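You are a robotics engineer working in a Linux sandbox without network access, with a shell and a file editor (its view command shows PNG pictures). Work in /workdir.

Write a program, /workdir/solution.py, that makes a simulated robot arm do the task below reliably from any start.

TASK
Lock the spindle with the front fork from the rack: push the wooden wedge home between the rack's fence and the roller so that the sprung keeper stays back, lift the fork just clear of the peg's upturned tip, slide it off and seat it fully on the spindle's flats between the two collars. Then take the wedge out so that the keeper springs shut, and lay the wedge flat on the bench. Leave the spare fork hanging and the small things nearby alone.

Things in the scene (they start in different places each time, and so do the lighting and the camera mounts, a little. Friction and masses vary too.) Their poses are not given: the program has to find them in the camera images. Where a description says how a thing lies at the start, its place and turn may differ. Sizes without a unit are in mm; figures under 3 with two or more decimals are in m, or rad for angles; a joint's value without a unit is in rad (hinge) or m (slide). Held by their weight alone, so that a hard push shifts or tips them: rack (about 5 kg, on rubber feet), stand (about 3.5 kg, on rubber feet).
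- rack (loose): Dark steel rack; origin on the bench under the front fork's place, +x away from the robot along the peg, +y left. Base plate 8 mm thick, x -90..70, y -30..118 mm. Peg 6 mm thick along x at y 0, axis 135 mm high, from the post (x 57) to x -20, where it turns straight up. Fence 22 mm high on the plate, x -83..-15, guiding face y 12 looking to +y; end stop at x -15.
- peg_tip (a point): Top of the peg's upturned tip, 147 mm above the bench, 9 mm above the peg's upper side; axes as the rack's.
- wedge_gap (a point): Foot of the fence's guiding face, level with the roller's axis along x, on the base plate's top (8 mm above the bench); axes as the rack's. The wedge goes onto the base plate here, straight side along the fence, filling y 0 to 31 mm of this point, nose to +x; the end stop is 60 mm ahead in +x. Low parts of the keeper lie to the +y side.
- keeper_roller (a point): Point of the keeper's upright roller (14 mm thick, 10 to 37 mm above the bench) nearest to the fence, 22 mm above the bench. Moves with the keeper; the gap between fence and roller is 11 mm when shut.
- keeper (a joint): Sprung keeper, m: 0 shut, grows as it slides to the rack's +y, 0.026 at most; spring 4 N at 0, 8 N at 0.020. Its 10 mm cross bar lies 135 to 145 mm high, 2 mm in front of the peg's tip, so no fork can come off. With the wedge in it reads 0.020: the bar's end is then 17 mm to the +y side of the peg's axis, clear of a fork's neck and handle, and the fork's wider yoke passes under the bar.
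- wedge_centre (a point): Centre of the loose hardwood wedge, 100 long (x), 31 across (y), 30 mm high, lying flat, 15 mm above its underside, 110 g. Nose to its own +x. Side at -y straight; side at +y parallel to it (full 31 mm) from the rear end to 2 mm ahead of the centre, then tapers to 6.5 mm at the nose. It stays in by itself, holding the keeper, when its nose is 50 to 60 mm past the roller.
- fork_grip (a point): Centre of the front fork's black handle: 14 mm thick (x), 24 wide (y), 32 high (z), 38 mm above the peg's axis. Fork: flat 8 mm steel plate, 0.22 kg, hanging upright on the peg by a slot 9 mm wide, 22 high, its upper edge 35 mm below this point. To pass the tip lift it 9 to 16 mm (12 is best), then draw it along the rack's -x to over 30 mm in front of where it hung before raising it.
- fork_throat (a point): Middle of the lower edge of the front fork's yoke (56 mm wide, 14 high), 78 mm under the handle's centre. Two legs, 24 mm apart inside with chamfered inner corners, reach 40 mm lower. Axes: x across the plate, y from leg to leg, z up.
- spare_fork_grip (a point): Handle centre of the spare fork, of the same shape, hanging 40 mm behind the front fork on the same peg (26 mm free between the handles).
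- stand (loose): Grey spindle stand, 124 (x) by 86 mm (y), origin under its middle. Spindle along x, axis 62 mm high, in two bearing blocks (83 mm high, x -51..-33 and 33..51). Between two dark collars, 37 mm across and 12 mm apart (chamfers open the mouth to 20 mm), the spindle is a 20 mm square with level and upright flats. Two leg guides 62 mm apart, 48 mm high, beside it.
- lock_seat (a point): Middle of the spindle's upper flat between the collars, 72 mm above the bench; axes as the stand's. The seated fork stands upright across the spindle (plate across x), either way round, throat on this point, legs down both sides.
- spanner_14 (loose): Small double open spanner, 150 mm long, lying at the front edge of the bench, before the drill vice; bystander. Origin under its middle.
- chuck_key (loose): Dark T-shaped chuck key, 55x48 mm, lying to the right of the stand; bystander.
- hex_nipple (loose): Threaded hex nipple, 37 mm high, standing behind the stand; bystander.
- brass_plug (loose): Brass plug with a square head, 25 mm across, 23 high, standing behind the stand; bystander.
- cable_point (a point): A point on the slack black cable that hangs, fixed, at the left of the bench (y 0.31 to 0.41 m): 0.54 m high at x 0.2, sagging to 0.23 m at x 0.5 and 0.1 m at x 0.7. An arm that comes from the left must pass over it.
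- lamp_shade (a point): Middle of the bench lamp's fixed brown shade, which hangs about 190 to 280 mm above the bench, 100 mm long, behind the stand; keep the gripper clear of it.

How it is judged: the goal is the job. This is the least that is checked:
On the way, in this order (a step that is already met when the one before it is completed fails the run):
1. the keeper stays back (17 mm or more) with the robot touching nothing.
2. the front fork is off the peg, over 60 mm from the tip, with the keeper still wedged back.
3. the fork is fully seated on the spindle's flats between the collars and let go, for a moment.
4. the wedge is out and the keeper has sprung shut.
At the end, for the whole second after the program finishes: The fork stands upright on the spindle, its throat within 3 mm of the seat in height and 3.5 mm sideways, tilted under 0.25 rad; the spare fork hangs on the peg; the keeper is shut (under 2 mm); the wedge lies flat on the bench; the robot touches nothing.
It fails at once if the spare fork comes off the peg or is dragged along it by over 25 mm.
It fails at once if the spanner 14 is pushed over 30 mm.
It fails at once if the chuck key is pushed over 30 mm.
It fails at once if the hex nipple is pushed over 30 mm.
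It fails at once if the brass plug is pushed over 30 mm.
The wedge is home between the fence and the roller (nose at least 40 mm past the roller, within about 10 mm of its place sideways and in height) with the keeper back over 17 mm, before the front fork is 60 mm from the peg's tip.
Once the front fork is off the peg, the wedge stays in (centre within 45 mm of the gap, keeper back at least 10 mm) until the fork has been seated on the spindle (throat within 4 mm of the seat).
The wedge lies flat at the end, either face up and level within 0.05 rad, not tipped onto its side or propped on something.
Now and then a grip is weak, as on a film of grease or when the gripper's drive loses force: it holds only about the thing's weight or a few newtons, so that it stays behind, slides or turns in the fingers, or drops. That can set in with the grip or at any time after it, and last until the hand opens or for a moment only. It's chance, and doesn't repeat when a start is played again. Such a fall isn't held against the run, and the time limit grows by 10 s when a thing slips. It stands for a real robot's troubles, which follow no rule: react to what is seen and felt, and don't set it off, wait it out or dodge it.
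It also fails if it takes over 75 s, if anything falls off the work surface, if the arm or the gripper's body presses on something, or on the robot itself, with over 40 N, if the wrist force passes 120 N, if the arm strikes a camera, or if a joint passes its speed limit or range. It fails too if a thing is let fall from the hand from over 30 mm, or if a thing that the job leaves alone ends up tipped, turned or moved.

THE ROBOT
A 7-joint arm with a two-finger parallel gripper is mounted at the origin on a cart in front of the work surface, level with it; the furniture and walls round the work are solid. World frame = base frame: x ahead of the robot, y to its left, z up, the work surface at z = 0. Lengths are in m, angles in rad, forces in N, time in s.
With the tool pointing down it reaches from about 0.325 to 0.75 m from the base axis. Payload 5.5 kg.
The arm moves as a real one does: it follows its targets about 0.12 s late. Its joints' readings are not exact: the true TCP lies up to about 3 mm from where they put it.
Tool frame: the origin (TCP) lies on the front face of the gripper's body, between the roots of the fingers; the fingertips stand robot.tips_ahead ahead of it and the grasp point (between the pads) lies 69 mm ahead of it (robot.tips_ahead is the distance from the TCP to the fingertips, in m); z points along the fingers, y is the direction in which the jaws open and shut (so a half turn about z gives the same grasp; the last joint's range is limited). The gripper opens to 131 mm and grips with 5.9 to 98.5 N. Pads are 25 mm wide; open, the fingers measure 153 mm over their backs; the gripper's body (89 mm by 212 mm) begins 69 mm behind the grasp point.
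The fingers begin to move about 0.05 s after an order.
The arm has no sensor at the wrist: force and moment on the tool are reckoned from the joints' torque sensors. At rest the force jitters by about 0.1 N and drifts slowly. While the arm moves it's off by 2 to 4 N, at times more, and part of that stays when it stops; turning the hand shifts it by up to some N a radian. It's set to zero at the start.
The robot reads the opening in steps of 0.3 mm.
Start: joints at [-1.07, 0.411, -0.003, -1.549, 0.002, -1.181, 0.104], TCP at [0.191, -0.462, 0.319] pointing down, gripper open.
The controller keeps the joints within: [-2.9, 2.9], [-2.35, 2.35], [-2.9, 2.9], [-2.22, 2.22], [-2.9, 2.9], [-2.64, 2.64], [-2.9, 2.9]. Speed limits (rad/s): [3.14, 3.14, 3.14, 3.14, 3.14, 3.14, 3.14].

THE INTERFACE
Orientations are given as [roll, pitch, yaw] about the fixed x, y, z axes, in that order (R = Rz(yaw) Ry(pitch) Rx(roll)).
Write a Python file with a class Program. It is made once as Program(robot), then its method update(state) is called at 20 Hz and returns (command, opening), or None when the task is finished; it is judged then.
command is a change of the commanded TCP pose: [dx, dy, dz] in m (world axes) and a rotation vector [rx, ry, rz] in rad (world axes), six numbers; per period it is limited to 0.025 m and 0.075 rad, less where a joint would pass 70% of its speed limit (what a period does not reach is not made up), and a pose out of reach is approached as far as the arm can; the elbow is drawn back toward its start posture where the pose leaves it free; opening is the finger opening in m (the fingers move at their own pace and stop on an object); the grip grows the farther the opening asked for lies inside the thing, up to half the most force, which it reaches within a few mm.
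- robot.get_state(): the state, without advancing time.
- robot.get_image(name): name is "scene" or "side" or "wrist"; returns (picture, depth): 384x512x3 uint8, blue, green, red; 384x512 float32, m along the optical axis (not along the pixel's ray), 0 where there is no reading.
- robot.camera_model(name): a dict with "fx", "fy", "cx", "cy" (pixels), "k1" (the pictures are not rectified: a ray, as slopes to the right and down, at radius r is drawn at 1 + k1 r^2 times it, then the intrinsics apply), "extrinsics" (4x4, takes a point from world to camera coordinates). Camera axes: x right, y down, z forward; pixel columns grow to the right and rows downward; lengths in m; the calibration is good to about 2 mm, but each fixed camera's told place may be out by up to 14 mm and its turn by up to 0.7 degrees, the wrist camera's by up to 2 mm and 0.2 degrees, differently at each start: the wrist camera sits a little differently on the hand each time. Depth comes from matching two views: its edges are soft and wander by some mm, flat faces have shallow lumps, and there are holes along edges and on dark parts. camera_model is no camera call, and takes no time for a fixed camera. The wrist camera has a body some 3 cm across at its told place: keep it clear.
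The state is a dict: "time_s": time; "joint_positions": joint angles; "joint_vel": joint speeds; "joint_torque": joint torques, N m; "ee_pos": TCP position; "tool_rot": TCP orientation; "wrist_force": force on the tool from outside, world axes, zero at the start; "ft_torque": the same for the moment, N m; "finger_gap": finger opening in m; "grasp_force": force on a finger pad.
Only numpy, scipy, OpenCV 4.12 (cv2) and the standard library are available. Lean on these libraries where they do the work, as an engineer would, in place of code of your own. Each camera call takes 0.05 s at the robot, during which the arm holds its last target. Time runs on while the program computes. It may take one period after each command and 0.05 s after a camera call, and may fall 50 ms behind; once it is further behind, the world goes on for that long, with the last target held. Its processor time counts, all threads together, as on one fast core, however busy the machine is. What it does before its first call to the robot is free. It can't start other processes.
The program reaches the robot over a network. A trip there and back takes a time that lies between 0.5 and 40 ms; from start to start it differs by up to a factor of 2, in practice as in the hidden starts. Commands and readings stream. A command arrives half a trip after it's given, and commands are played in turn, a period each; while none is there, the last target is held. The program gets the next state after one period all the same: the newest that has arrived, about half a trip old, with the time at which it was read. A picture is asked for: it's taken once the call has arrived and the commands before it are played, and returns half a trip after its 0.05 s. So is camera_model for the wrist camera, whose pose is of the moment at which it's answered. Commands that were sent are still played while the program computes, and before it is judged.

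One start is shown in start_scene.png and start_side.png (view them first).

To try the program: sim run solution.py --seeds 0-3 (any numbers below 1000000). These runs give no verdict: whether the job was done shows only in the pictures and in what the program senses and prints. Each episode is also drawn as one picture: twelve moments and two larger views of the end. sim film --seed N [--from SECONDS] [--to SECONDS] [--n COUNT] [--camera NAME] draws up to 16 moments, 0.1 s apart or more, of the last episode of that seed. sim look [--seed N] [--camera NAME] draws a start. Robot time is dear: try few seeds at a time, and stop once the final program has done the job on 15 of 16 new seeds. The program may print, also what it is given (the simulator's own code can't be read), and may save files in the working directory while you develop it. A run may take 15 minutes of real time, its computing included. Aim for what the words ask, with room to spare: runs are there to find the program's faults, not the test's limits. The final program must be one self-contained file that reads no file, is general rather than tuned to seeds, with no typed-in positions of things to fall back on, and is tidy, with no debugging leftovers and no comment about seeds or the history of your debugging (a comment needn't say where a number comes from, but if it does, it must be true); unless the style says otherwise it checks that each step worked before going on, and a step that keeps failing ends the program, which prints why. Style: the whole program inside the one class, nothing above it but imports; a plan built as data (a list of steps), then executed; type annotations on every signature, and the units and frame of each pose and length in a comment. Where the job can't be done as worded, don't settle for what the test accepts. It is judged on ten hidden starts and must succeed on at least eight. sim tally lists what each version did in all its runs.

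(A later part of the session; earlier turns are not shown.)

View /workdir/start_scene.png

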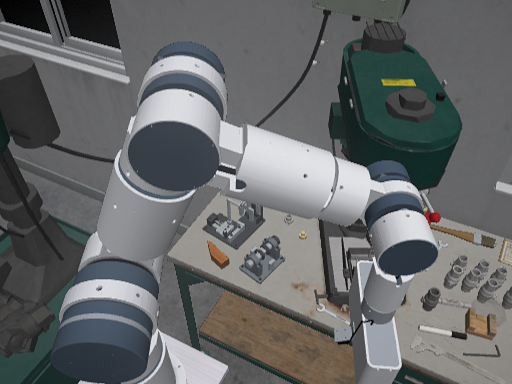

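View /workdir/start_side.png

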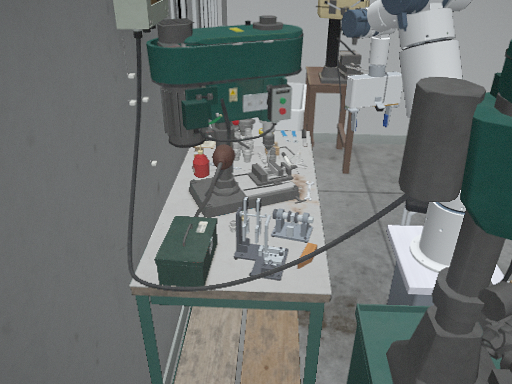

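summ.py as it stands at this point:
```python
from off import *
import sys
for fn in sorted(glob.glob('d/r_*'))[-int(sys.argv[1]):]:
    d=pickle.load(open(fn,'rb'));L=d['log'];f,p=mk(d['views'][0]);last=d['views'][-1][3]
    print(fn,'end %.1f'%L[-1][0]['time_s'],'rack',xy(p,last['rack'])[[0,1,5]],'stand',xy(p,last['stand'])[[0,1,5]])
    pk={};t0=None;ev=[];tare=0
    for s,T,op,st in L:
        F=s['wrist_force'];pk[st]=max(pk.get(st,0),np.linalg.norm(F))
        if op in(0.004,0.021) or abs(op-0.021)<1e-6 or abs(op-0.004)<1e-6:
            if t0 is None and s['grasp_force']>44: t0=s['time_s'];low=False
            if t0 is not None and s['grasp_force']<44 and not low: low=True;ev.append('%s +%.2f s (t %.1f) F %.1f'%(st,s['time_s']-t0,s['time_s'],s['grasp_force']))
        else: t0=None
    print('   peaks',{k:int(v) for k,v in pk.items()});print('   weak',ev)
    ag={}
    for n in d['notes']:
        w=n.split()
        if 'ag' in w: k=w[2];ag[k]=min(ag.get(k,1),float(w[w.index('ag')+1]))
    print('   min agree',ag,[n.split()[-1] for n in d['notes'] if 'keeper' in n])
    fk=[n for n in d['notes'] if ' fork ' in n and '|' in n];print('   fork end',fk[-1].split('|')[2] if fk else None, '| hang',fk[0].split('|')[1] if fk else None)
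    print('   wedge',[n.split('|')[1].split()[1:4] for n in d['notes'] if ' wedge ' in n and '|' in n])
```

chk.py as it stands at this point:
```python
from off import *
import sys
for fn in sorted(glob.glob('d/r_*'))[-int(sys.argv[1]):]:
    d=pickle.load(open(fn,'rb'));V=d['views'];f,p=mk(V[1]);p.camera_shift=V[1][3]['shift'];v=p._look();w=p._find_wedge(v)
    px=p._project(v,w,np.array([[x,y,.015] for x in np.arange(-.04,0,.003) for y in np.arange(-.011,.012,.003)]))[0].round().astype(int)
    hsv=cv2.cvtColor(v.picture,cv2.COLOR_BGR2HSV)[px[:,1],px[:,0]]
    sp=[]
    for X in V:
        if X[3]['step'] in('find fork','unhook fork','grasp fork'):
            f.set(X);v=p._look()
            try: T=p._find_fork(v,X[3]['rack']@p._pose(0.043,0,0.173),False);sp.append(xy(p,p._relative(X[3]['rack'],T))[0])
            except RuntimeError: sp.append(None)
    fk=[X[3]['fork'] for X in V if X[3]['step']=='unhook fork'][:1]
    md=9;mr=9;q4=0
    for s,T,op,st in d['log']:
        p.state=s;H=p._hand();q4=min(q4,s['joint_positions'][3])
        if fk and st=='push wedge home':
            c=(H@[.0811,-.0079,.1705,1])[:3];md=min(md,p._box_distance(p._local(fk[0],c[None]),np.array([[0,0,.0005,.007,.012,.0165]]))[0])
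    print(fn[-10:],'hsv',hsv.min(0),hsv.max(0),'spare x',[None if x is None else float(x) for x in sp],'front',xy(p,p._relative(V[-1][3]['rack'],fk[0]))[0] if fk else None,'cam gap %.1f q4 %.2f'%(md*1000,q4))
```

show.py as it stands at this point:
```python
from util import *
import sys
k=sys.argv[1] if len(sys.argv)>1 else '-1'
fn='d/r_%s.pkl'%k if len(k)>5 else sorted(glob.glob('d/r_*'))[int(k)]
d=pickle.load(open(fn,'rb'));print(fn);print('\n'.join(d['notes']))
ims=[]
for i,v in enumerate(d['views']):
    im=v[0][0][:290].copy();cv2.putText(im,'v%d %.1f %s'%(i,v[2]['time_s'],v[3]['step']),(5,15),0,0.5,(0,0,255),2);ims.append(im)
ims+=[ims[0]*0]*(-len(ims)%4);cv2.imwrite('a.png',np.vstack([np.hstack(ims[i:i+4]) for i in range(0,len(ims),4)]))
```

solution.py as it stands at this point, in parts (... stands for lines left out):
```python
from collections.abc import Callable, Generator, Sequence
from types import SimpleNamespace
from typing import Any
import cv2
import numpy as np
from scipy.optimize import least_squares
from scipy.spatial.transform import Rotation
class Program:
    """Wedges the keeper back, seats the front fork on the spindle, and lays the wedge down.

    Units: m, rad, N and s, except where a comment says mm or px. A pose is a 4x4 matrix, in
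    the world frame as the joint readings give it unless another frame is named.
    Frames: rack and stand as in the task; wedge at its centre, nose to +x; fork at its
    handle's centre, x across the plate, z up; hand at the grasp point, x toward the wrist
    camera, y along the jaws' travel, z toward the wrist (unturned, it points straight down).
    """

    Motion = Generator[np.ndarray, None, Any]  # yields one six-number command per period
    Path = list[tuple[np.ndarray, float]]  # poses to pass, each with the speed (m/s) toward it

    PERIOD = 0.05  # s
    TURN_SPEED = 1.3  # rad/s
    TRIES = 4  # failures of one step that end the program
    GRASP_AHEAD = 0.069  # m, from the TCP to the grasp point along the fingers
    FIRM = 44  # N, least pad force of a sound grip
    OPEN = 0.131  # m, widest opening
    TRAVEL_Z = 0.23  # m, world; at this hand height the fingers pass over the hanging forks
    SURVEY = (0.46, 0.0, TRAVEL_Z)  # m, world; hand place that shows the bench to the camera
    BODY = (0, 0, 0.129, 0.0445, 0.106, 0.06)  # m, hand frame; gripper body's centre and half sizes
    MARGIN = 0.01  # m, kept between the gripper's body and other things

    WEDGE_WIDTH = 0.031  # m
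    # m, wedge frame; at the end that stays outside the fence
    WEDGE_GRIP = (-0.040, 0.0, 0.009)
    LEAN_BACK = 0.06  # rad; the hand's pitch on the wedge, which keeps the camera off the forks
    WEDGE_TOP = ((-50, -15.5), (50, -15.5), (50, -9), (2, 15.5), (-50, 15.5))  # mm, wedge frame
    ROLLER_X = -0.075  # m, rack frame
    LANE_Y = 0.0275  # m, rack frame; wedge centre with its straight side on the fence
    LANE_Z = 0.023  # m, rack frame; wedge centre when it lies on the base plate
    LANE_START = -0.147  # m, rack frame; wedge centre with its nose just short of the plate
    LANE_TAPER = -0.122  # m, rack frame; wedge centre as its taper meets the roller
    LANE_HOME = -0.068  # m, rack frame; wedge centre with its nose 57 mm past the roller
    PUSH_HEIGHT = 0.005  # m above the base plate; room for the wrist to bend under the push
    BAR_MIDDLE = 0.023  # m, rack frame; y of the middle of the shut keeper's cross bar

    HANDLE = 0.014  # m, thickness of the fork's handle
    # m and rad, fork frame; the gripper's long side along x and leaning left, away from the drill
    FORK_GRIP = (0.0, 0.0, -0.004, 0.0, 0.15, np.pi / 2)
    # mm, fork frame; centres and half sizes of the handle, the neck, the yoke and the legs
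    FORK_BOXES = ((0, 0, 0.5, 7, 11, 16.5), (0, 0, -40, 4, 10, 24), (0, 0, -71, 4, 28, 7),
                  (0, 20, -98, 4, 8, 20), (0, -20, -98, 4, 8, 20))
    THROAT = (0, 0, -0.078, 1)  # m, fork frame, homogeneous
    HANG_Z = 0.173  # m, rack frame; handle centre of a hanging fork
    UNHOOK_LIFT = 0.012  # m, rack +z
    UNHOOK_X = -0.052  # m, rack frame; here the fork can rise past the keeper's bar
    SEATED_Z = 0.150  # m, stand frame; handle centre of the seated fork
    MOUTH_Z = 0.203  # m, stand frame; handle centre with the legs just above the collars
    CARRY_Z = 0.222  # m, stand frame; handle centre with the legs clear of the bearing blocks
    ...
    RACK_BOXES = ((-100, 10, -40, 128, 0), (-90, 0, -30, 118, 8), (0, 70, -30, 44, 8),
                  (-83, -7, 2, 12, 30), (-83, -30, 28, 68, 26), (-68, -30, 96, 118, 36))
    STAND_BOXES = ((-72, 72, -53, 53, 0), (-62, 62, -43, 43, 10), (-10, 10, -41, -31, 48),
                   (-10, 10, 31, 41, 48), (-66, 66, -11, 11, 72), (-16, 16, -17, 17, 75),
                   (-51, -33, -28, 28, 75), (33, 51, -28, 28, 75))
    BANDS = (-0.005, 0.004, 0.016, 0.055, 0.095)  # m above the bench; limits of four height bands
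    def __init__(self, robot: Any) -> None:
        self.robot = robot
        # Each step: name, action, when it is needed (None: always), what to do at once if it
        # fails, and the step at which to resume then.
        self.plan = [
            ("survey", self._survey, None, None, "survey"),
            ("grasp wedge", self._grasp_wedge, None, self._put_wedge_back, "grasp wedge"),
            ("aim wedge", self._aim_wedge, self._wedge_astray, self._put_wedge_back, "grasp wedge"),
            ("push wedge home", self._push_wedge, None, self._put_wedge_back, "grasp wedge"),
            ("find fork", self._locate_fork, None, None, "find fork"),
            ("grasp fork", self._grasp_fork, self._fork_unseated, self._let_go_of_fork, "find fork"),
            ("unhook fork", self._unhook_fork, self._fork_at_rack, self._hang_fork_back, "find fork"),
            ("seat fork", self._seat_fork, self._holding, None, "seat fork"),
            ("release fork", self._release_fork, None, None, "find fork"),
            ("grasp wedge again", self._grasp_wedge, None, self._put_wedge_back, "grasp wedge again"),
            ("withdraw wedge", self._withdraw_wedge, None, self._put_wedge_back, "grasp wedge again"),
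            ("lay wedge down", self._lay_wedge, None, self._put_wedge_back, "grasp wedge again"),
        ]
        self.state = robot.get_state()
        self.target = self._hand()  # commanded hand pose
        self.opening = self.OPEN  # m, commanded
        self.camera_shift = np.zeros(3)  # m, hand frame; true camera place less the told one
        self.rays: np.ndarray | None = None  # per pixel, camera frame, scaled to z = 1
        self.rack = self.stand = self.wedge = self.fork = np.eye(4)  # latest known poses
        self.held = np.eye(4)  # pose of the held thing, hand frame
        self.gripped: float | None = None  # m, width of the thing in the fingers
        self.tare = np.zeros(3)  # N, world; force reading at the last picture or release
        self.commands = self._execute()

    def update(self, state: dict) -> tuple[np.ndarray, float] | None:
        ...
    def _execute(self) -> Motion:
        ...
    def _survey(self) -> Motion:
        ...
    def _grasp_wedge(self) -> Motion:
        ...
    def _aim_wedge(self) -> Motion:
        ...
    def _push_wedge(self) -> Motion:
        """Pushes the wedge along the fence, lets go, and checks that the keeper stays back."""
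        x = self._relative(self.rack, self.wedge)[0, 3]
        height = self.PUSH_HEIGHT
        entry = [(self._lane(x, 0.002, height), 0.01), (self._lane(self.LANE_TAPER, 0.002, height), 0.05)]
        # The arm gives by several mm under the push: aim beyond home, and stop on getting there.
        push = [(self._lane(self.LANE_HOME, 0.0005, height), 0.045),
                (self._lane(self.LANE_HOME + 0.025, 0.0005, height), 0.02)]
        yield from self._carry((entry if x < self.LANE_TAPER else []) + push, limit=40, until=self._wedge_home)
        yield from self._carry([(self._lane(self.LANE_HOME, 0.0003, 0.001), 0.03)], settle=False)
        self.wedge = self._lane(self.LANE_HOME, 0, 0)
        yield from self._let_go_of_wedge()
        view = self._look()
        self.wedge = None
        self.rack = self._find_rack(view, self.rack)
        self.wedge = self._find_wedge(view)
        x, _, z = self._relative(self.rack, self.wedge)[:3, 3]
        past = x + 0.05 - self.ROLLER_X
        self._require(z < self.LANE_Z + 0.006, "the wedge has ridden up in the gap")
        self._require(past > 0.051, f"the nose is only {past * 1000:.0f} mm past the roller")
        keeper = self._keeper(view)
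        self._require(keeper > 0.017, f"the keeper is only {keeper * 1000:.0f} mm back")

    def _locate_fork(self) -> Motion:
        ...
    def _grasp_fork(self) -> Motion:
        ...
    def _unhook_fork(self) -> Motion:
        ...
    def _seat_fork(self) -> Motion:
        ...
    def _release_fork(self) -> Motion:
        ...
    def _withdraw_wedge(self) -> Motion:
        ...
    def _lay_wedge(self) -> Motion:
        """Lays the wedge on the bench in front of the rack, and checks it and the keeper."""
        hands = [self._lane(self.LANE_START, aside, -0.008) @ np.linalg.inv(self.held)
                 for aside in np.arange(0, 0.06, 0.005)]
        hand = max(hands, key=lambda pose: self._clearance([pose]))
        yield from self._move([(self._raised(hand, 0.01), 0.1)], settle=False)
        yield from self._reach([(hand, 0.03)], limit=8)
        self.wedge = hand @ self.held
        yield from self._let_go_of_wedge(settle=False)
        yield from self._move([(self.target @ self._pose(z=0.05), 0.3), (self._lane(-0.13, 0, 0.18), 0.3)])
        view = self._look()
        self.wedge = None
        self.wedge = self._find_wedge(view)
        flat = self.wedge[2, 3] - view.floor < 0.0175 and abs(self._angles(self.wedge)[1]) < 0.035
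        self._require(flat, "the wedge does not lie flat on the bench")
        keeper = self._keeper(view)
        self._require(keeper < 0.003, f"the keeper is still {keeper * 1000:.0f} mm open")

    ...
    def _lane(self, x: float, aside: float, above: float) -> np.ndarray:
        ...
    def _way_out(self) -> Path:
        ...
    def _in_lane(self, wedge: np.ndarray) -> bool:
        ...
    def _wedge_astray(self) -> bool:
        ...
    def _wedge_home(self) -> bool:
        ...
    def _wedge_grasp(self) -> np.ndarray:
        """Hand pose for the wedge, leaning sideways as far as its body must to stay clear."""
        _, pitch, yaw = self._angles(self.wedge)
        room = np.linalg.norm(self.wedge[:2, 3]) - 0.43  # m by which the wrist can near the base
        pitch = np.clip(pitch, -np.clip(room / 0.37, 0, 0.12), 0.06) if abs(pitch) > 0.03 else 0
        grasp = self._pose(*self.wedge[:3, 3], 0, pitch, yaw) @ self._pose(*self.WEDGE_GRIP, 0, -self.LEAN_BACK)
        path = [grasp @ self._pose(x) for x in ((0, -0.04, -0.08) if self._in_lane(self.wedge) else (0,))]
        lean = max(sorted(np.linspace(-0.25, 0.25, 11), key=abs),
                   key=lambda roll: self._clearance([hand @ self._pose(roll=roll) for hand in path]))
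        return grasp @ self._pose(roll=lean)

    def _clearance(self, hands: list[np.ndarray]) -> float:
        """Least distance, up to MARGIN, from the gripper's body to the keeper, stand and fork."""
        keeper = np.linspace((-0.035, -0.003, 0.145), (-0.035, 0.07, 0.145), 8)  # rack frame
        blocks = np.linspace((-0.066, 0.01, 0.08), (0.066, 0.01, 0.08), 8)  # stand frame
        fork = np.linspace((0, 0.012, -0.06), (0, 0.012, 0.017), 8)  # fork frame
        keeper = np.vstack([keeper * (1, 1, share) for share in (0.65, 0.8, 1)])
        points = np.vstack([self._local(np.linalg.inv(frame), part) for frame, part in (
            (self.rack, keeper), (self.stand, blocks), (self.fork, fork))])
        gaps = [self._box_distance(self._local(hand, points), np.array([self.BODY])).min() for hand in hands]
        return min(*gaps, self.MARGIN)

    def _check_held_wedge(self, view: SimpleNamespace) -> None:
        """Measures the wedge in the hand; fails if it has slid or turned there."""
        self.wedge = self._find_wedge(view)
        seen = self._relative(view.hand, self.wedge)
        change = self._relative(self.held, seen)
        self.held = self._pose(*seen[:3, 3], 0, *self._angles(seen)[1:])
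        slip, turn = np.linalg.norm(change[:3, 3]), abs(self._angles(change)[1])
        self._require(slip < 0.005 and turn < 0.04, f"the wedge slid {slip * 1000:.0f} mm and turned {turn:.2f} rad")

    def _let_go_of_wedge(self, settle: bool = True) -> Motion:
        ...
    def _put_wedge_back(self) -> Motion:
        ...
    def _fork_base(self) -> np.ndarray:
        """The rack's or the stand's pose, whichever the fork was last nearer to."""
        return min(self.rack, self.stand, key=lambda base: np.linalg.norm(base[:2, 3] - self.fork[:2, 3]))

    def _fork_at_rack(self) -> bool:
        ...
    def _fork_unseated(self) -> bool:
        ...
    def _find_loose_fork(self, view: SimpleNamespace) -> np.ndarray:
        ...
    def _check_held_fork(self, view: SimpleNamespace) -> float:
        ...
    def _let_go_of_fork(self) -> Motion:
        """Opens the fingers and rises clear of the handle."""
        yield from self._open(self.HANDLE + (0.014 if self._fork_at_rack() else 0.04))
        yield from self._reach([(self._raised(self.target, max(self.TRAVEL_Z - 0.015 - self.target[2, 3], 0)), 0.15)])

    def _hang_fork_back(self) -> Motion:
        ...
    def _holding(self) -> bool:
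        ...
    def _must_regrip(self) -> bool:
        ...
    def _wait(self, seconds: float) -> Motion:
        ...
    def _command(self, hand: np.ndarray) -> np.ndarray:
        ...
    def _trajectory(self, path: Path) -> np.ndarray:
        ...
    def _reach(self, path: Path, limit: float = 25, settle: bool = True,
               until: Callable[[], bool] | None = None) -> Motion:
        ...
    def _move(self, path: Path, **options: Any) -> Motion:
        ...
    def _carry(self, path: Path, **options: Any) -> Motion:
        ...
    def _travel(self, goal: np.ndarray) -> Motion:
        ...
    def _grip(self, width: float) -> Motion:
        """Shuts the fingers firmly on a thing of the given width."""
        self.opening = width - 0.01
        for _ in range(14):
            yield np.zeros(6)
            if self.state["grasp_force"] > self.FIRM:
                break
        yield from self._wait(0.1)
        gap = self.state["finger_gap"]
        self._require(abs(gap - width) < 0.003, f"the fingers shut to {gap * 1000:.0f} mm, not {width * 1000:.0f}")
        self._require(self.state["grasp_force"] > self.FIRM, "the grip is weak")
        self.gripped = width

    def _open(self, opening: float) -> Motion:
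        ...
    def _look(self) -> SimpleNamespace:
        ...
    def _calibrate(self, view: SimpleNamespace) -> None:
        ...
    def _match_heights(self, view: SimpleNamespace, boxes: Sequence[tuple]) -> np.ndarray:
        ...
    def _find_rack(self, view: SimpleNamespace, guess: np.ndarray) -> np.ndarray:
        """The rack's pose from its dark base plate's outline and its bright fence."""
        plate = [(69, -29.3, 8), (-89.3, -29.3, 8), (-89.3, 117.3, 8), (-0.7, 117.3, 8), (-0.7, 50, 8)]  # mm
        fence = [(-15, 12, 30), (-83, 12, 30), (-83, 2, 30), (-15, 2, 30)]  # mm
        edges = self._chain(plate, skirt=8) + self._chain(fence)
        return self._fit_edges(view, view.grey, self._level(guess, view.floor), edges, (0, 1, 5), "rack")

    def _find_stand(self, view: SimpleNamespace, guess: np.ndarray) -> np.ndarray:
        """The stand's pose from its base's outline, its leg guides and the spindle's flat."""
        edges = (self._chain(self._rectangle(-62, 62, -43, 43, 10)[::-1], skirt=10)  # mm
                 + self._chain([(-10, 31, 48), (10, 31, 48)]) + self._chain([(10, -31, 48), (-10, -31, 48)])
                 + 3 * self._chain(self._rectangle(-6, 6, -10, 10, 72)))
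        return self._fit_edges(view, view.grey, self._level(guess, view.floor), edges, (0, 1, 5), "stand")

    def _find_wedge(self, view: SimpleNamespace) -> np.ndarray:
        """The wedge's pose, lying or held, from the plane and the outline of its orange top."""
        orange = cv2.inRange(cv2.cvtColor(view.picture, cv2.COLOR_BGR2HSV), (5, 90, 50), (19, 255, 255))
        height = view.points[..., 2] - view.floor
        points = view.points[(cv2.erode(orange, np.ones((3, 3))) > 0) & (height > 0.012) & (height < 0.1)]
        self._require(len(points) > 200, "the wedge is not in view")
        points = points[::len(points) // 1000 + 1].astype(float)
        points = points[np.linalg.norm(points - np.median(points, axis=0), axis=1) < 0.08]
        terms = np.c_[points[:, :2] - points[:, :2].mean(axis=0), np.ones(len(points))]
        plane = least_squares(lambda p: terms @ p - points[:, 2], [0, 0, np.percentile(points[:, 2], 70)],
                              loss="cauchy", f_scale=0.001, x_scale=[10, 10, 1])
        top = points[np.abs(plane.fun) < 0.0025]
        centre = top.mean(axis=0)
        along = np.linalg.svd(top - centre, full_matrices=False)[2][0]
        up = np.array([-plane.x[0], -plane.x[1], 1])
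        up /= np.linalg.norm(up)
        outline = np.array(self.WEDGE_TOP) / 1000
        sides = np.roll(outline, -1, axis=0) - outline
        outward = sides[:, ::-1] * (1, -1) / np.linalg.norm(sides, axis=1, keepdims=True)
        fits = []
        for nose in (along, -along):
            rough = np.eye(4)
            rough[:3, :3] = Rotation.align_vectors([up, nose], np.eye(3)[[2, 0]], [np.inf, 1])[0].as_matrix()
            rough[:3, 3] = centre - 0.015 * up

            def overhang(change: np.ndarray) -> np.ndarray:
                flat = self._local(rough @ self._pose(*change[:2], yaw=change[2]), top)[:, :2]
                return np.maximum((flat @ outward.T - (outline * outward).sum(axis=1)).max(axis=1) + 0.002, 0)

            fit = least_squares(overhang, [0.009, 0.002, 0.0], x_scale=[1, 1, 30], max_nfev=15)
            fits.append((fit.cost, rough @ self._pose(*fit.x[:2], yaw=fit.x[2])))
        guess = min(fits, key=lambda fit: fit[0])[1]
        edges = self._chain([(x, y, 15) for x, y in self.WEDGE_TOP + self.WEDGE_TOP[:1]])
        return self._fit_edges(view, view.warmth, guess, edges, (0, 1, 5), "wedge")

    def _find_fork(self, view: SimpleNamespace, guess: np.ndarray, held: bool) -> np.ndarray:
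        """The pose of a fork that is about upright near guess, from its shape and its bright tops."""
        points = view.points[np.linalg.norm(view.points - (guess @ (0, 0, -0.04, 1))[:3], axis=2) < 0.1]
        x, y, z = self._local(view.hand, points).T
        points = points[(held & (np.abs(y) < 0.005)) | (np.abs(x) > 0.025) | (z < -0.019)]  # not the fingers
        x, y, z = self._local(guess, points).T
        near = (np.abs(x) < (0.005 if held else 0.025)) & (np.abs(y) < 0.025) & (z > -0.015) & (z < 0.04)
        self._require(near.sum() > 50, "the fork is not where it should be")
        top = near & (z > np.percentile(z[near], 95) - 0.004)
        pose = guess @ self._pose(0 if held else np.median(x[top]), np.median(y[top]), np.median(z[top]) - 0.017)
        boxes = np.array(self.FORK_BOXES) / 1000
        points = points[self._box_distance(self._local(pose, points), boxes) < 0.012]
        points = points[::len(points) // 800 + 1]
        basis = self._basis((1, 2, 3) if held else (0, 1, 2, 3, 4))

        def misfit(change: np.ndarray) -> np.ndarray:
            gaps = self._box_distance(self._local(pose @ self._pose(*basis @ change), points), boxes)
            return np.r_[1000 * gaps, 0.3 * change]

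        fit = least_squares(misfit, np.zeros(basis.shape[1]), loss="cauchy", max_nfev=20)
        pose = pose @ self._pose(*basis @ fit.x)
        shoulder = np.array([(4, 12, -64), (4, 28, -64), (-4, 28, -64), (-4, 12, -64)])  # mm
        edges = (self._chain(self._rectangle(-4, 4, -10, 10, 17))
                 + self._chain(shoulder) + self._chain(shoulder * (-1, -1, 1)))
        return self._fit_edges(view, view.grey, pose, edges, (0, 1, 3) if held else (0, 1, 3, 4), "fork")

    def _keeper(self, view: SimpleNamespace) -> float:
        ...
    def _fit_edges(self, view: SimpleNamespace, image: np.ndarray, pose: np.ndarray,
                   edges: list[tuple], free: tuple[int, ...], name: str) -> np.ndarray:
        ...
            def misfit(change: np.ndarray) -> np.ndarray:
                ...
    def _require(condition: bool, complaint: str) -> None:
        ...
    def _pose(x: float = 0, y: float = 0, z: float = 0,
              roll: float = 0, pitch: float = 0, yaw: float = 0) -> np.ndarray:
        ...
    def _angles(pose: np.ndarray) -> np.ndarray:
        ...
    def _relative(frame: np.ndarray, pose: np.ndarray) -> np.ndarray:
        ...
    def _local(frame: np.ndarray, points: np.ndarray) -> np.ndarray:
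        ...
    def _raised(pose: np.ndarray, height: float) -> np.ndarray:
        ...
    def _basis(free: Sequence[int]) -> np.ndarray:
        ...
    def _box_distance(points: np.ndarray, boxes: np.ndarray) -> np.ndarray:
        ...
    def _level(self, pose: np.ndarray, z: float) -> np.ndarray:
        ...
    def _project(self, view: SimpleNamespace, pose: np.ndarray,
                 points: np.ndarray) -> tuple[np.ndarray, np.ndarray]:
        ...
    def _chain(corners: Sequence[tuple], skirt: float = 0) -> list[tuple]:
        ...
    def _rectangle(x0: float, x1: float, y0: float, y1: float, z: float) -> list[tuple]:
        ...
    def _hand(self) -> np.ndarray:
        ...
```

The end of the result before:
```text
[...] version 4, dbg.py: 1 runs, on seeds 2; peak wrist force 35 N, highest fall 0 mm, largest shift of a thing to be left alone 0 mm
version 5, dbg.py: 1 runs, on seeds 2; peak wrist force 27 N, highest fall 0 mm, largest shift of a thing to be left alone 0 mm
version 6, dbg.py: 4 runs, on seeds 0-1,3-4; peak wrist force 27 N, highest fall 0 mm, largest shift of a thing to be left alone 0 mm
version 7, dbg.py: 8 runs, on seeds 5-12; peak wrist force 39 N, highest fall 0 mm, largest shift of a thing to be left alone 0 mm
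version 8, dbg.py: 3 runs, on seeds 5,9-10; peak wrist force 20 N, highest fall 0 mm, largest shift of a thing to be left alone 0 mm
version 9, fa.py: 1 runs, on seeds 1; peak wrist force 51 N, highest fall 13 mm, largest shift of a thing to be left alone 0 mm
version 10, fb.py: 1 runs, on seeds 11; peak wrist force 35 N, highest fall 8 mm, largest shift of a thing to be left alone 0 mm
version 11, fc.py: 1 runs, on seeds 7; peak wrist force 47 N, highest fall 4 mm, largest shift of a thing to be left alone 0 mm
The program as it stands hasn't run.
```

```bash
cd /workdir && cp solution.py sol_before_tidy.py && python3 - <<'EOF'
s=open('solution.py').read()
def rep(a,b):
    global s
    assert s.count(a)==1,(a,s.count(a))
    s=s.replace(a,b)
rep('''    Path = list[tuple[np.ndarray, float]]  # poses to pass, each with the speed (m/s) toward it
''','''    Path = list[tuple[np.ndarray, float]]  # world poses to pass, each with the speed (m/s) toward it
''')
rep('''    WEDGE_WIDTH = 0.031  # m
    # m, wedge frame; at the end that stays outside the fence
    WEDGE_GRIP = (-0.040, 0.0, 0.009)
''','''    WEDGE_WIDTH = 0.031  # m, along the wedge's y
    WEDGE_GRIP = (-0.040, 0.0, 0.009)  # m, wedge frame; at the end that stays outside the fence
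''')
rep('''    ROLLER_X = -0.075  # m, rack frame
''','''    ROLLER_X = -0.075  # m, rack frame; the axis of the keeper's roller
''')
rep('''    HANDLE = 0.014  # m, thickness of the fork's handle
''','''    HANDLE = 0.014  # m, thickness of the fork's handle along the fork's x
''')
rep('''        self.target = self._hand()  # commanded hand pose
''','''        self.target = self._hand()  # m, world; commanded hand pose
''')
rep('''        self.rack = self.stand = self.wedge = self.fork = np.eye(4)  # latest known poses
        self.held = np.eye(4)  # pose of the held thing, hand frame
''','''        self.rack = self.stand = self.fork = np.eye(4)  # m, world; latest known poses
        self.wedge: np.ndarray | None = None  # m, world; latest known pose, None while it is lost
        self.held = np.eye(4)  # m, hand frame; pose of the held thing
''')
rep('''        yield from self._carry((entry if x < self.LANE_TAPER else []) + push, limit=40, until=self._wedge_home)
''','''        path = entry + push if x < self.LANE_TAPER else push
        yield from self._carry(path, limit=40, until=self._wedge_home)
''')
rep('''        hand = max(hands, key=lambda pose: self._clearance([pose]))
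''','''        hand = hands[np.argmax([self._clearance([pose]) for pose in hands])]
''')
rep('''        grasp = self._pose(*self.wedge[:3, 3], 0, pitch, yaw) @ self._pose(*self.WEDGE_GRIP, 0, -self.LEAN_BACK)
''','''        wedge = self._pose(*self.wedge[:3, 3], 0, pitch, yaw)
        grasp = wedge @ self._pose(*self.WEDGE_GRIP, pitch=-self.LEAN_BACK)
''')
rep('''        lean = max(sorted(np.linspace(-0.25, 0.25, 11), key=abs),
                   key=lambda roll: self._clearance([hand @ self._pose(roll=roll) for hand in path]))
        return grasp @ self._pose(roll=lean)
''','''        leans = [self._pose(roll=roll) for roll in sorted(np.linspace(-0.25, 0.25, 11), key=abs)]
        return grasp @ leans[np.argmax([self._clearance([hand @ lean for hand in path]) for lean in leans])]
''')
rep('''0.145), 8)  # rack frame''','''0.145), 8)  # m, rack frame''')
rep('''0.08), 8)  # stand frame''','''0.08), 8)  # m, stand frame''')
rep('''0.017), 8)  # fork frame''','''0.017), 8)  # m, fork frame''')
rep('''        self._require(slip < 0.005 and turn < 0.04, f"the wedge slid {slip * 1000:.0f} mm and turned {turn:.2f} rad")
''','''        self._require(slip < 0.005 and turn < 0.04,
                      f"the wedge slid {slip * 1000:.0f} mm and turned {turn:.2f} rad")
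''')
rep('''        return min(self.rack, self.stand, key=lambda base: np.linalg.norm(base[:2, 3] - self.fork[:2, 3]))
''','''        rack, stand = (np.linalg.norm(base[:2, 3] - self.fork[:2, 3]) for base in (self.rack, self.stand))
        return self.rack if rack <= stand else self.stand
''')
rep('''        yield from self._reach([(self._raised(self.target, max(self.TRAVEL_Z - 0.015 - self.target[2, 3], 0)), 0.15)])
''','''        rise = max(self.TRAVEL_Z - 0.015 - self.target[2, 3], 0)
        yield from self._reach([(self._raised(self.target, rise), 0.15)])
''')
rep('''        self._require(abs(gap - width) < 0.003, f"the fingers shut to {gap * 1000:.0f} mm, not {width * 1000:.0f}")
''','''        self._require(abs(gap - width) < 0.003,
                      f"the fingers shut to {gap * 1000:.0f} mm, not {width * 1000:.0f}")
''')
rep('''        plate = [(69, -29.3, 8), (-89.3, -29.3, 8), (-89.3, 117.3, 8), (-0.7, 117.3, 8), (-0.7, 50, 8)]  # mm
        fence = [(-15, 12, 30), (-83, 12, 30), (-83, 2, 30), (-15, 2, 30)]  # mm
''','''        # Corners in mm, rack frame.
        plate = [(69, -29.3, 8), (-89.3, -29.3, 8), (-89.3, 117.3, 8), (-0.7, 117.3, 8), (-0.7, 50, 8)]
        fence = [(-15, 12, 30), (-83, 12, 30), (-83, 2, 30), (-15, 2, 30)]
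''')
rep('''[::-1], skirt=10)  # mm
''','''[::-1], skirt=10)  # mm, stand frame
''')
rep('''(-4, 12, -64)])  # mm
''','''(-4, 12, -64)])  # mm, fork frame
''')
rep('''        plane = least_squares(lambda p: terms @ p - points[:, 2], [0, 0, np.percentile(points[:, 2], 70)],
                              loss="cauchy", f_scale=0.001, x_scale=[10, 10, 1])
''','''
        def rise(plane: np.ndarray) -> np.ndarray:
            return terms @ plane - points[:, 2]

        plane = least_squares(rise, [0, 0, np.percentile(points[:, 2], 70)],
                              loss="cauchy", f_scale=0.001, x_scale=[10, 10, 1])
''')
rep('''        fits = []
        for nose''','''        guess, least = np.eye(4), np.inf
        for nose''')
rep('''            fits.append((fit.cost, rough @ self._pose(*fit.x[:2], yaw=fit.x[2])))
        guess = min(fits, key=lambda fit: fit[0])[1]
''','''            if fit.cost < least:
                guess, least = rough @ self._pose(*fit.x[:2], yaw=fit.x[2]), fit.cost
''')
rep('''    camera, y along the jaws' travel, z toward the wrist (unturned, it points straight down).
''','''    camera, y along the jaws' travel, z toward the wrist (unturned, it points straight down).
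    A length in a line of code is in the frame of the pose that it is added to or taken from.
''')
open('solution.py','w').write(s)
EOF
awk 'length>110{print FILENAME": "FNR": "length}' solution.py; grep -n lambda solution.py; python3 -m pyflakes solution.py 2>&1 | head; python3 -c "import ast;ast.parse(open('solution.py').read())"
python3 mkdbg.py; sim run dbg.py --seeds 1,11; python3 summ.py 2; python3 chk.py 2
```

```text
solution.py: 612: 113
seed 1: ran (38.49 s, 0.57 s of it while the program computed)
  peaks (forces smoothed over 0.04 s; joint_speed as a share of its limit): {'wrist_N': 20.08, 'joint_speed': 0.45}
  printed:
    Done after 37.1 s.
    log 1799223098003
seed 11: ran (40.64 s, 0.56 s of it while the program computed)
  peaks (forces smoothed over 0.04 s; joint_speed as a share of its limit): {'wrist_N': 19.1, 'joint_speed': 0.46}
  printed:
    Done after 39.3 s.
    log 1799223097932
seed 1 drawn, picture: /workdir/pics/film_35_1.png
seed 11 drawn, picture: /workdir/pics/film_35_11.png
2 run
d/r_1799223097932.pkl end 39.2 rack [ 572.4   26.4 -172.3] stand [ 461.7 -130.8  169.4]
   peaks {'survey': 5, 'grasp wedge': 5, 'aim wedge': 4, 'push wedge home': 19, 'find fork': 4, 'grasp fork': 5, 'unhook fork': 6, 'seat fork': 8, 'release fork': 6, 'grasp wedge again': 9, 'withdraw wedge': 13, 'lay wedge down': 3}
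   weak []
   min agree {'finger': 1, 'rack': 0.79, 'stand': 0.93, 'wedge': 1, 'fork': 0.81} ['19.8', '-0.4']
   fork end  stand 0.4 -0.2 150.2 -4.2 -9.9 0.4  | hang  rack -3.4 0.5 173.2 0.1 -15.5 0.0 
   wedge [['-156.4', '33.8', '13.9'], ['-156.5', '34.6', '14.1'], ['-146.7', '30.2', '27.1'], ['-66.2', '28.0', '23.5'], ['-67.5', '27.5', '24.6'], ['-147.1', '28.5', '28.9'], ['-146.0', '27.5', '14.7']]
d/r_1799223098003.pkl end 37.1 rack [620.8   3.2 106.4] stand [ 527.5 -112.8  -27.2]
   peaks {'survey': 5, 'grasp wedge': 8, 'aim wedge': 7, 'push wedge home': 17, 'find fork': 9, 'grasp fork': 9, 'unhook fork': 9, 'seat fork': 11, 'release fork': 10, 'grasp wedge again': 8, 'withdraw wedge': 22, 'lay wedge down': 10}
   weak []
   min agree {'finger': 0.92, 'rack': 0.81, 'stand': 0.99, 'wedge': 1, 'fork': 0.8} ['19.6', '-0.4']
   fork end  stand -0.2 -0.1 150.4 2.7 -6.6 0.3  | hang  rack -2.0 0.2 173.2 2.6 -5.3 -0.1 
   wedge [['-180.2', '38.2', '14.4'], ['-181.4', '37.7', '14.4'], ['-147.0', '30.8', '26.0'], ['-66.9', '27.8', '23.1'], ['-67.7', '27.0', '23.4'], ['-146.4', '28.2', '28.4'], ['-145.8', '27.5', '15.0']]
097932.pkl hsv [ 14 187 179] [ 15 193 201] spare x [42.2, None] front -3.4 cam gap 32.5 q4 -2.08
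098003.pkl hsv [ 12 172 177] [ 12 181 200] spare x [40.8, None] front -2.0 cam gap 33.3 q4 -2.11
```

View /workdir/pics/film_35_11.png

```bash
cd /workdir && sed -n 606,616p solution.py; (echo "FAULTS=[('push wedge home',1.3,5,True)]; MARGIN=0"; cat fault_base.txt) > f.txt; python3 mkdbg.py f.txt; cp dbg.py fd.py; sim run fd.py --seeds 13; python3 summ.py 1; python3 show.py -1 | cut -c1-170
```

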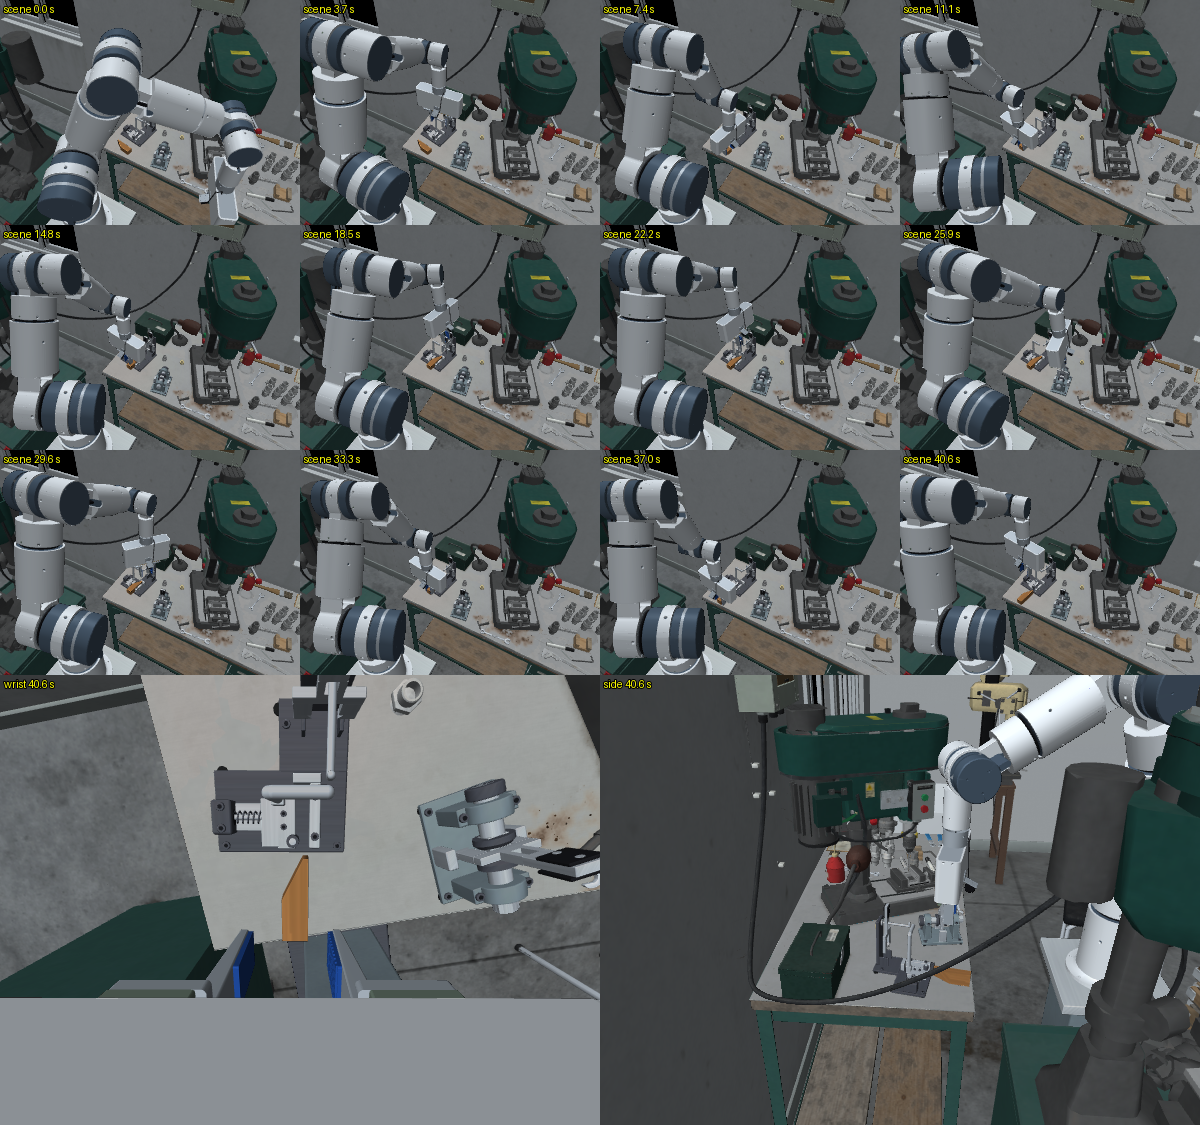

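```text
        x, y, z = self._local(view.hand, points).T
        points = points[(held & (np.abs(y) < 0.005)) | (np.abs(x) > 0.025) | (z < -0.019)]  # not the fingers
        x, y, z = self._local(guess, points).T
        near = (np.abs(x) < (0.005 if held else 0.025)) & (np.abs(y) < 0.025) & (z > -0.015) & (z < 0.04)
        self._require(near.sum() > 50, "the fork is not where it should be")
        top = near & (z > np.percentile(z[near], 95) - 0.004)
        pose = guess @ self._pose(0 if held else np.median(x[top]), np.median(y[top]), np.median(z[top]) - 0.017)
        boxes = np.array(self.FORK_BOXES) / 1000
        points = points[self._box_distance(self._local(pose, points), boxes) < 0.012]
        points = points[::len(points) // 800 + 1]
        basis = self._basis((1, 2, 3) if held else (0, 1, 2, 3, 4))
seed 13: ran (61.4 s, 0.76 s of it while the program computed)
  peaks (forces smoothed over 0.04 s; joint_speed as a share of its limit): {'wrist_N': 51.34, 'joint_speed': 0.47}
  printed:
    8.2 s: 'aim wedge' failed: the grip has gone weak
    FAULT at 16.1 in push wedge home
    17.2 s: 'push wedge home' failed: the hand met over 40 N of resistance
    46.3 s: 'withdraw wedge' failed: the grip has gone weak
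    50.5 s: 'withdraw wedge' failed: the grip has gone weak
    Done after 60.0 s.
    log 1799223146367
seed 13 drawn, picture: /workdir/pics/film_36_13.png
1 run
d/r_1799223146367.pkl end 60.0 rack [ 602.    57.3 -102.6] stand [ 478.3 -136.8  -59.5]
   peaks {'survey': 4, 'grasp wedge': 11, 'aim wedge': 14, 'push wedge home': 50, 'find fork': 5, 'grasp fork': 8, 'unhook fork': 8, 'seat fork': 9, 'release fork': 9, 'grasp wedge again': 6, 'withdraw wedge': 14, 'lay wedge down': 8}
   weak ['aim wedge +0.20 s (t 7.9) F 15.6', 'withdraw wedge +0.20 s (t 46.0) F 24.9', 'withdraw wedge +0.15 s (t 50.2) F 36.9']
   min agree {'finger': 0.83, 'rack': 0.74, 'stand': 0.93, 'wedge': 0.99, 'fork': 0.9} ['19.8', '-1.5']
   fork end  stand -0.0 -0.6 150.8 1.7 -3.9 0.6  | hang  rack -3.7 -0.7 173.4 3.8 -14.9 0.0 
   wedge [['-141.3', '-21.0', '14.1'], ['-142.3', '-20.9', '14.2'], ['-141.9', '-21.3', '14.4'], ['-146.0', '29.8', '27.2'], ['-102.6', '28.0', '21.6'], ['-148.5', '28.2', '28.4'], ['-65.8', '27.9', '24.2'], ['-66.1', '26.2', '26.0'], ['-66.6', '26.3', '25.2'], ['-66.8', '26.3', '25.2'], ['-147.3', '27.2', '29.3'], ['-144.9', '27.4', '15.1']]
d/r_1799223146367.pkl
0.0 STEP survey
2.8   v0 finger pads 462.1 -5.5 236.9 -0.6 -13.8 -0.8 ag 0.83 | rack 462.1 -5.5 236.9 -0.6 -13.8 -0.8 | stand 462.1 -5.5 236.9 -0.6 -13.8 -0.8 | hand 0.6 -2.2 1.1 -0.0 0.
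2.8   v1 rack 601.6 55.0 0.7 0.0 0.0 -106.6 ag 0.84 | rack 601.6 55.0 0.7 0.0 0.0 -106.6 | stand 601.6 55.0 0.7 0.0 0.0 -106.6 | hand 136.8 58.6 -236.9 -0.8 13.7 -105.8
2.8   v1 stand 478.0 -136.7 0.7 0.0 0.0 -64.4 ag 0.93 | rack -102.4 -203.8 0.0 0.0 0.0 42.2 | stand 478.0 -136.7 0.7 0.0 0.0 -64.4 | hand 13.4 -133.3 -235.3 -0.2 13.7 -63
2.8   v1 wedge 458.8 49.1 14.8 1.3 3.6 1428.8 ag 1.00 | rack -141.3 -21.0 14.1 1.3 3.6 1535.4 | stand -31.1 184.2 14.1 1.3 3.6 1493.2 | hand -5.7 52.6 -220.9 15.0 4.9 142
3.4 STEP grasp wedge
6.0   v2 wedge 457.8 49.3 14.9 -8.7 -2.5 1429.3 ag 1.00 | rack -142.3 -20.9 14.2 -8.7 -2.5 1535.9 | stand -32.1 184.3 14.2 -8.7 -2.5 1493.7 | hand 36.9 1.4 -51.1 -7.3 57.
7.8 STEP aim wedge
9.6 STEP grasp wedge
10.3   v3 wedge 458.2 48.9 15.1 -11.4 -3.3 1428.1 ag 1.00 | rack -141.9 -21.3 14.4 -11.4 -3.3 1534.6 | stand -31.7 183.9 14.4 -11.4 -3.3 1492.5 | hand 36.4 0.2 -52.7 -9.8
11.8 STEP aim wedge
14.9   v4 rack 600.7 55.5 1.3 0.0 0.0 -102.0 ag 0.87 | rack -0.9 0.4 0.6 0.0 0.0 4.5 | stand 110.1 199.7 0.6 0.0 0.0 -37.6 | hand 183.6 -29.2 -47.3 0.4 57.3 4.7
14.9   v4 wedge 458.5 100.1 28.5 -6.6 4.5 -104.7 ag 1.00 | rack -146.0 29.8 27.2 -6.6 4.5 -2.7 | stand -34.7 235.0 27.8 -6.6 4.5 -40.3 | hand 39.3 -0.0 -11.7 -6.4 61.8 2.
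14.9 STEP push wedge home
18.5 STEP grasp wedge
19.7   v5 wedge 501.5 93.8 22.8 -1.7 -61.5 -97.7 ag 1.00 | rack -102.6 28.0 21.6 -1.7 -61.5 4.3 | stand 8.6 231.6 22.1 -1.7 -61.5 -33.3 | hand 19.6 -0.3 -51.7 -1.4 -1.6 3
21.3 STEP aim wedge
23.1   v6 rack 600.8 56.2 0.9 0.0 0.0 -103.4 ag 0.86 | rack 0.0 0.7 -0.4 0.0 0.0 -1.4 | stand 110.1 200.4 0.2 0.0 0.0 -39.0 | hand 185.1 -28.2 -48.5 0.4 59.6 0.2
23.1   v6 wedge 456.0 99.6 29.3 -10.5 4.7 -101.7 ag 1.00 | rack -148.5 28.2 28.4 -10.5 4.7 1.7 | stand -37.2 234.4 28.5 -10.5 4.7 -37.3 | hand 38.5 -0.1 -11.3 -10.0 64.3 
23.1 STEP push wedge home
27.8   v7 rack 601.1 55.0 1.1 0.0 0.0 -106.7 ag 0.82 | rack 0.4 -1.2 0.2 0.0 0.0 -3.3 | stand 110.5 199.2 0.4 0.0 0.0 -42.3 | hand 108.7 -28.1 -79.7 1.6 64.3 -1.3
27.8   v7 wedge 538.7 89.8 25.3 -2.0 -7.8 -101.0 ag 0.99 | rack -65.8 27.9 24.2 -2.0 -7.8 5.7 | stand 45.9 229.9 24.6 -2.0 -7.8 -36.6 | hand 44.6 -0.1 -51.3 -0.0 56.5 4.4
27.8   keeper 19.8
27.8 STEP find fork
30.6   v8 rack 602.0 57.3 -0.3 0.0 0.0 -102.6 ag 0.74 | rack 0.6 2.4 -1.4 0.0 0.0 4.1 | stand 111.2 201.6 -1.0 0.0 0.0 -38.2 | hand 36.8 -0.4 -224.7 151.0 0.0 -1567.0
30.6   v8 fork 598.2 57.0 173.1 3.8 -14.9 -102.5 ag 0.96 | rack -3.7 -0.7 173.4 3.8 -14.9 0.0 | stand 107.5 201.0 172.4 3.8 -14.9 -38.1 | hand 10.0 3.2 -53.5 154.7 -14.7 
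30.6 STEP grasp fork
32.5 STEP unhook fork
33.6   v9 fork 598.2 57.2 185.9 7.4 0.3 -102.5 ag 0.98 | rack -3.8 -0.5 186.2 7.4 0.3 0.1 | stand 107.4 201.2 185.1 7.4 0.3 -38.1 | hand -0.7 -0.0 5.0 157.3 0.0 -1570.8
34.8 STEP seat fork
37.2   v10 fork 477.8 -137.1 223.6 -0.2 -1.1 -65.7 ag 0.92 | rack -103.6 -206.1 223.9 -0.2 -1.1 36.9 | stand -0.2 -0.4 222.9 -0.2 -1.1 -1.3 | hand -0.7 -0.0 5.3 157.0 0.0
37.2   v10 stand 478.3 -136.8 0.3 0.0 0.0 -59.5 ag 0.98 | rack -103.1 -205.7 0.6 0.0 0.0 43.1 | stand 0.3 -0.0 -0.4 0.0 0.0 4.9 | hand 34.7 -0.3 -215.2 157.3 0.1 -1564.5
39.9   v11 fork 478.3 -137.0 150.7 2.3 -0.5 -60.1 ag 0.90 | rack -103.1 -206.0 151.0 2.3 -0.5 42.5 | stand 0.0 -0.2 150.5 2.3 -0.5 -0.6 | hand -0.8 -0.0 5.0 159.8 0.0 -15
39.9 STEP release fork
41.4   v12 fork 478.3 -137.3 151.0 1.7 -3.9 -58.8 ag 0.90 | rack -103.1 -206.3 151.3 1.7 -3.9 43.7 | stand -0.0 -0.6 150.8 1.7 -3.9 0.6 | hand 9.5 -0.6 -62.7 158.7 -5.1 -
41.4 STEP grasp wedge again
44.5   v13 wedge 538.9 90.1 25.7 -8.4 -9.2 -100.2 ag 0.99 | rack -66.1 26.2 26.0 -8.4 -9.2 2.4 | stand 47.0 230.1 25.5 -8.4 -9.2 -40.7 | hand 38.0 0.7 -49.6 -7.2 48.5 0.9
45.9 STEP withdraw wedge
47.7 STEP grasp wedge again
48.7   v14 wedge 538.4 90.3 24.9 -6.0 -9.3 -97.8 ag 1.00 | rack -66.6 26.3 25.2 -6.0 -9.3 4.8 | stand 46.5 230.2 24.7 -6.0 -9.3 -38.3 | hand 35.9 -0.3 -49.6 -6.3 51.7 1.9
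50.1 STEP withdraw wedge
51.9 STEP grasp wedge again
52.8   v15 wedge 538.2 90.3 24.9 -8.6 -14.8 -96.4 ag 1.00 | rack -66.8 26.3 25.2 -8.6 -14.8 6.2 | stand 46.3 230.2 24.7 -8.6 -14.8 -36.9 | hand 36.6 0.3 -49.6 -8.3 45.9 1
54.2 STEP withdraw wedge
56.1   v16 wedge 458.3 99.4 29.0 -5.0 -8.4 -99.8 ag 1.00 | rack -147.3 27.2 29.3 -5.0 -8.4 2.8 | stand -34.1 234.6 28.7 -5.0 -8.4 -40.3 | hand 38.8 -0.1 -11.5 -5.5 52.0 -
56.1 STEP lay wedge down
60.0   v17 wedge 460.6 99.4 14.8 -17.7 -9.7 -98.5 ag 1.00 | rack -144.9 27.4 15.1 -17.7 -9.7 4.1 | stand -31.7 234.7 14.5 -17.7 -9.7 -39.0 | hand -14.2 0.2 -187.5 -16.8 -
60.0   keeper -1.5
```

```bash
cd /workdir && python3 - <<'EOF'
s=open('solution.py').read()
a='''        pose = guess @ self._pose(0 if held else np.median(x[top]), np.median(y[top]), np.median(z[top]) - 0.017)
'''
b='''        x, y, z = (np.median(axis[top]) for axis in (x, y, z))  # m, frame of guess; the handle's top
        pose = guess @ self._pose(0 if held else x, y, z - 0.017)
'''
assert s.count(a)==1
open('solution.py','w').write(s.replace(a,b))
EOF
awk 'length>110{print FILENAME": "FNR": "length}' solution.py; md5sum solution.py; sim run solution.py --seeds 100-103
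```

```text
223813858227dffc65b2862043671143  solution.py
seed 100: ran (40.69 s, 0.55 s of it while the program computed)
  peaks (forces smoothed over 0.04 s; joint_speed as a share of its limit): {'wrist_N': 16.31, 'joint_speed': 0.47}
  printed:
    Done after 39.4 s.
seed 101: ran (44.49 s, 0.55 s of it while the program computed)
  peaks (forces smoothed over 0.04 s; joint_speed as a share of its limit): {'wrist_N': 33.46, 'joint_speed': 0.46}
  printed:
    34.1 s: 'withdraw wedge' failed: the grip has gone weak
    Done after 43.2 s.
seed 102: ran (41.15 s, 0.53 s of it while the program computed)
  peaks (forces smoothed over 0.04 s; joint_speed as a share of its limit): {'wrist_N': 29.4, 'joint_speed': 0.49}
  printed:
    Done after 39.9 s.
seed 103: ran (39.66 s, 0.55 s of it while the program computed)
  peaks (forces smoothed over 0.04 s; joint_speed as a share of its limit): {'wrist_N': 19.07, 'joint_speed': 0.43}
  printed:
    Done after 38.4 s.
seed 100 drawn, picture: /workdir/pics/film_40_100.png
seed 101 drawn, picture: /workdir/pics/film_40_101.png
seed 102 drawn, picture: /workdir/pics/film_40_102.png
seed 103 drawn, picture: /workdir/pics/film_40_103.png
4 run
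```

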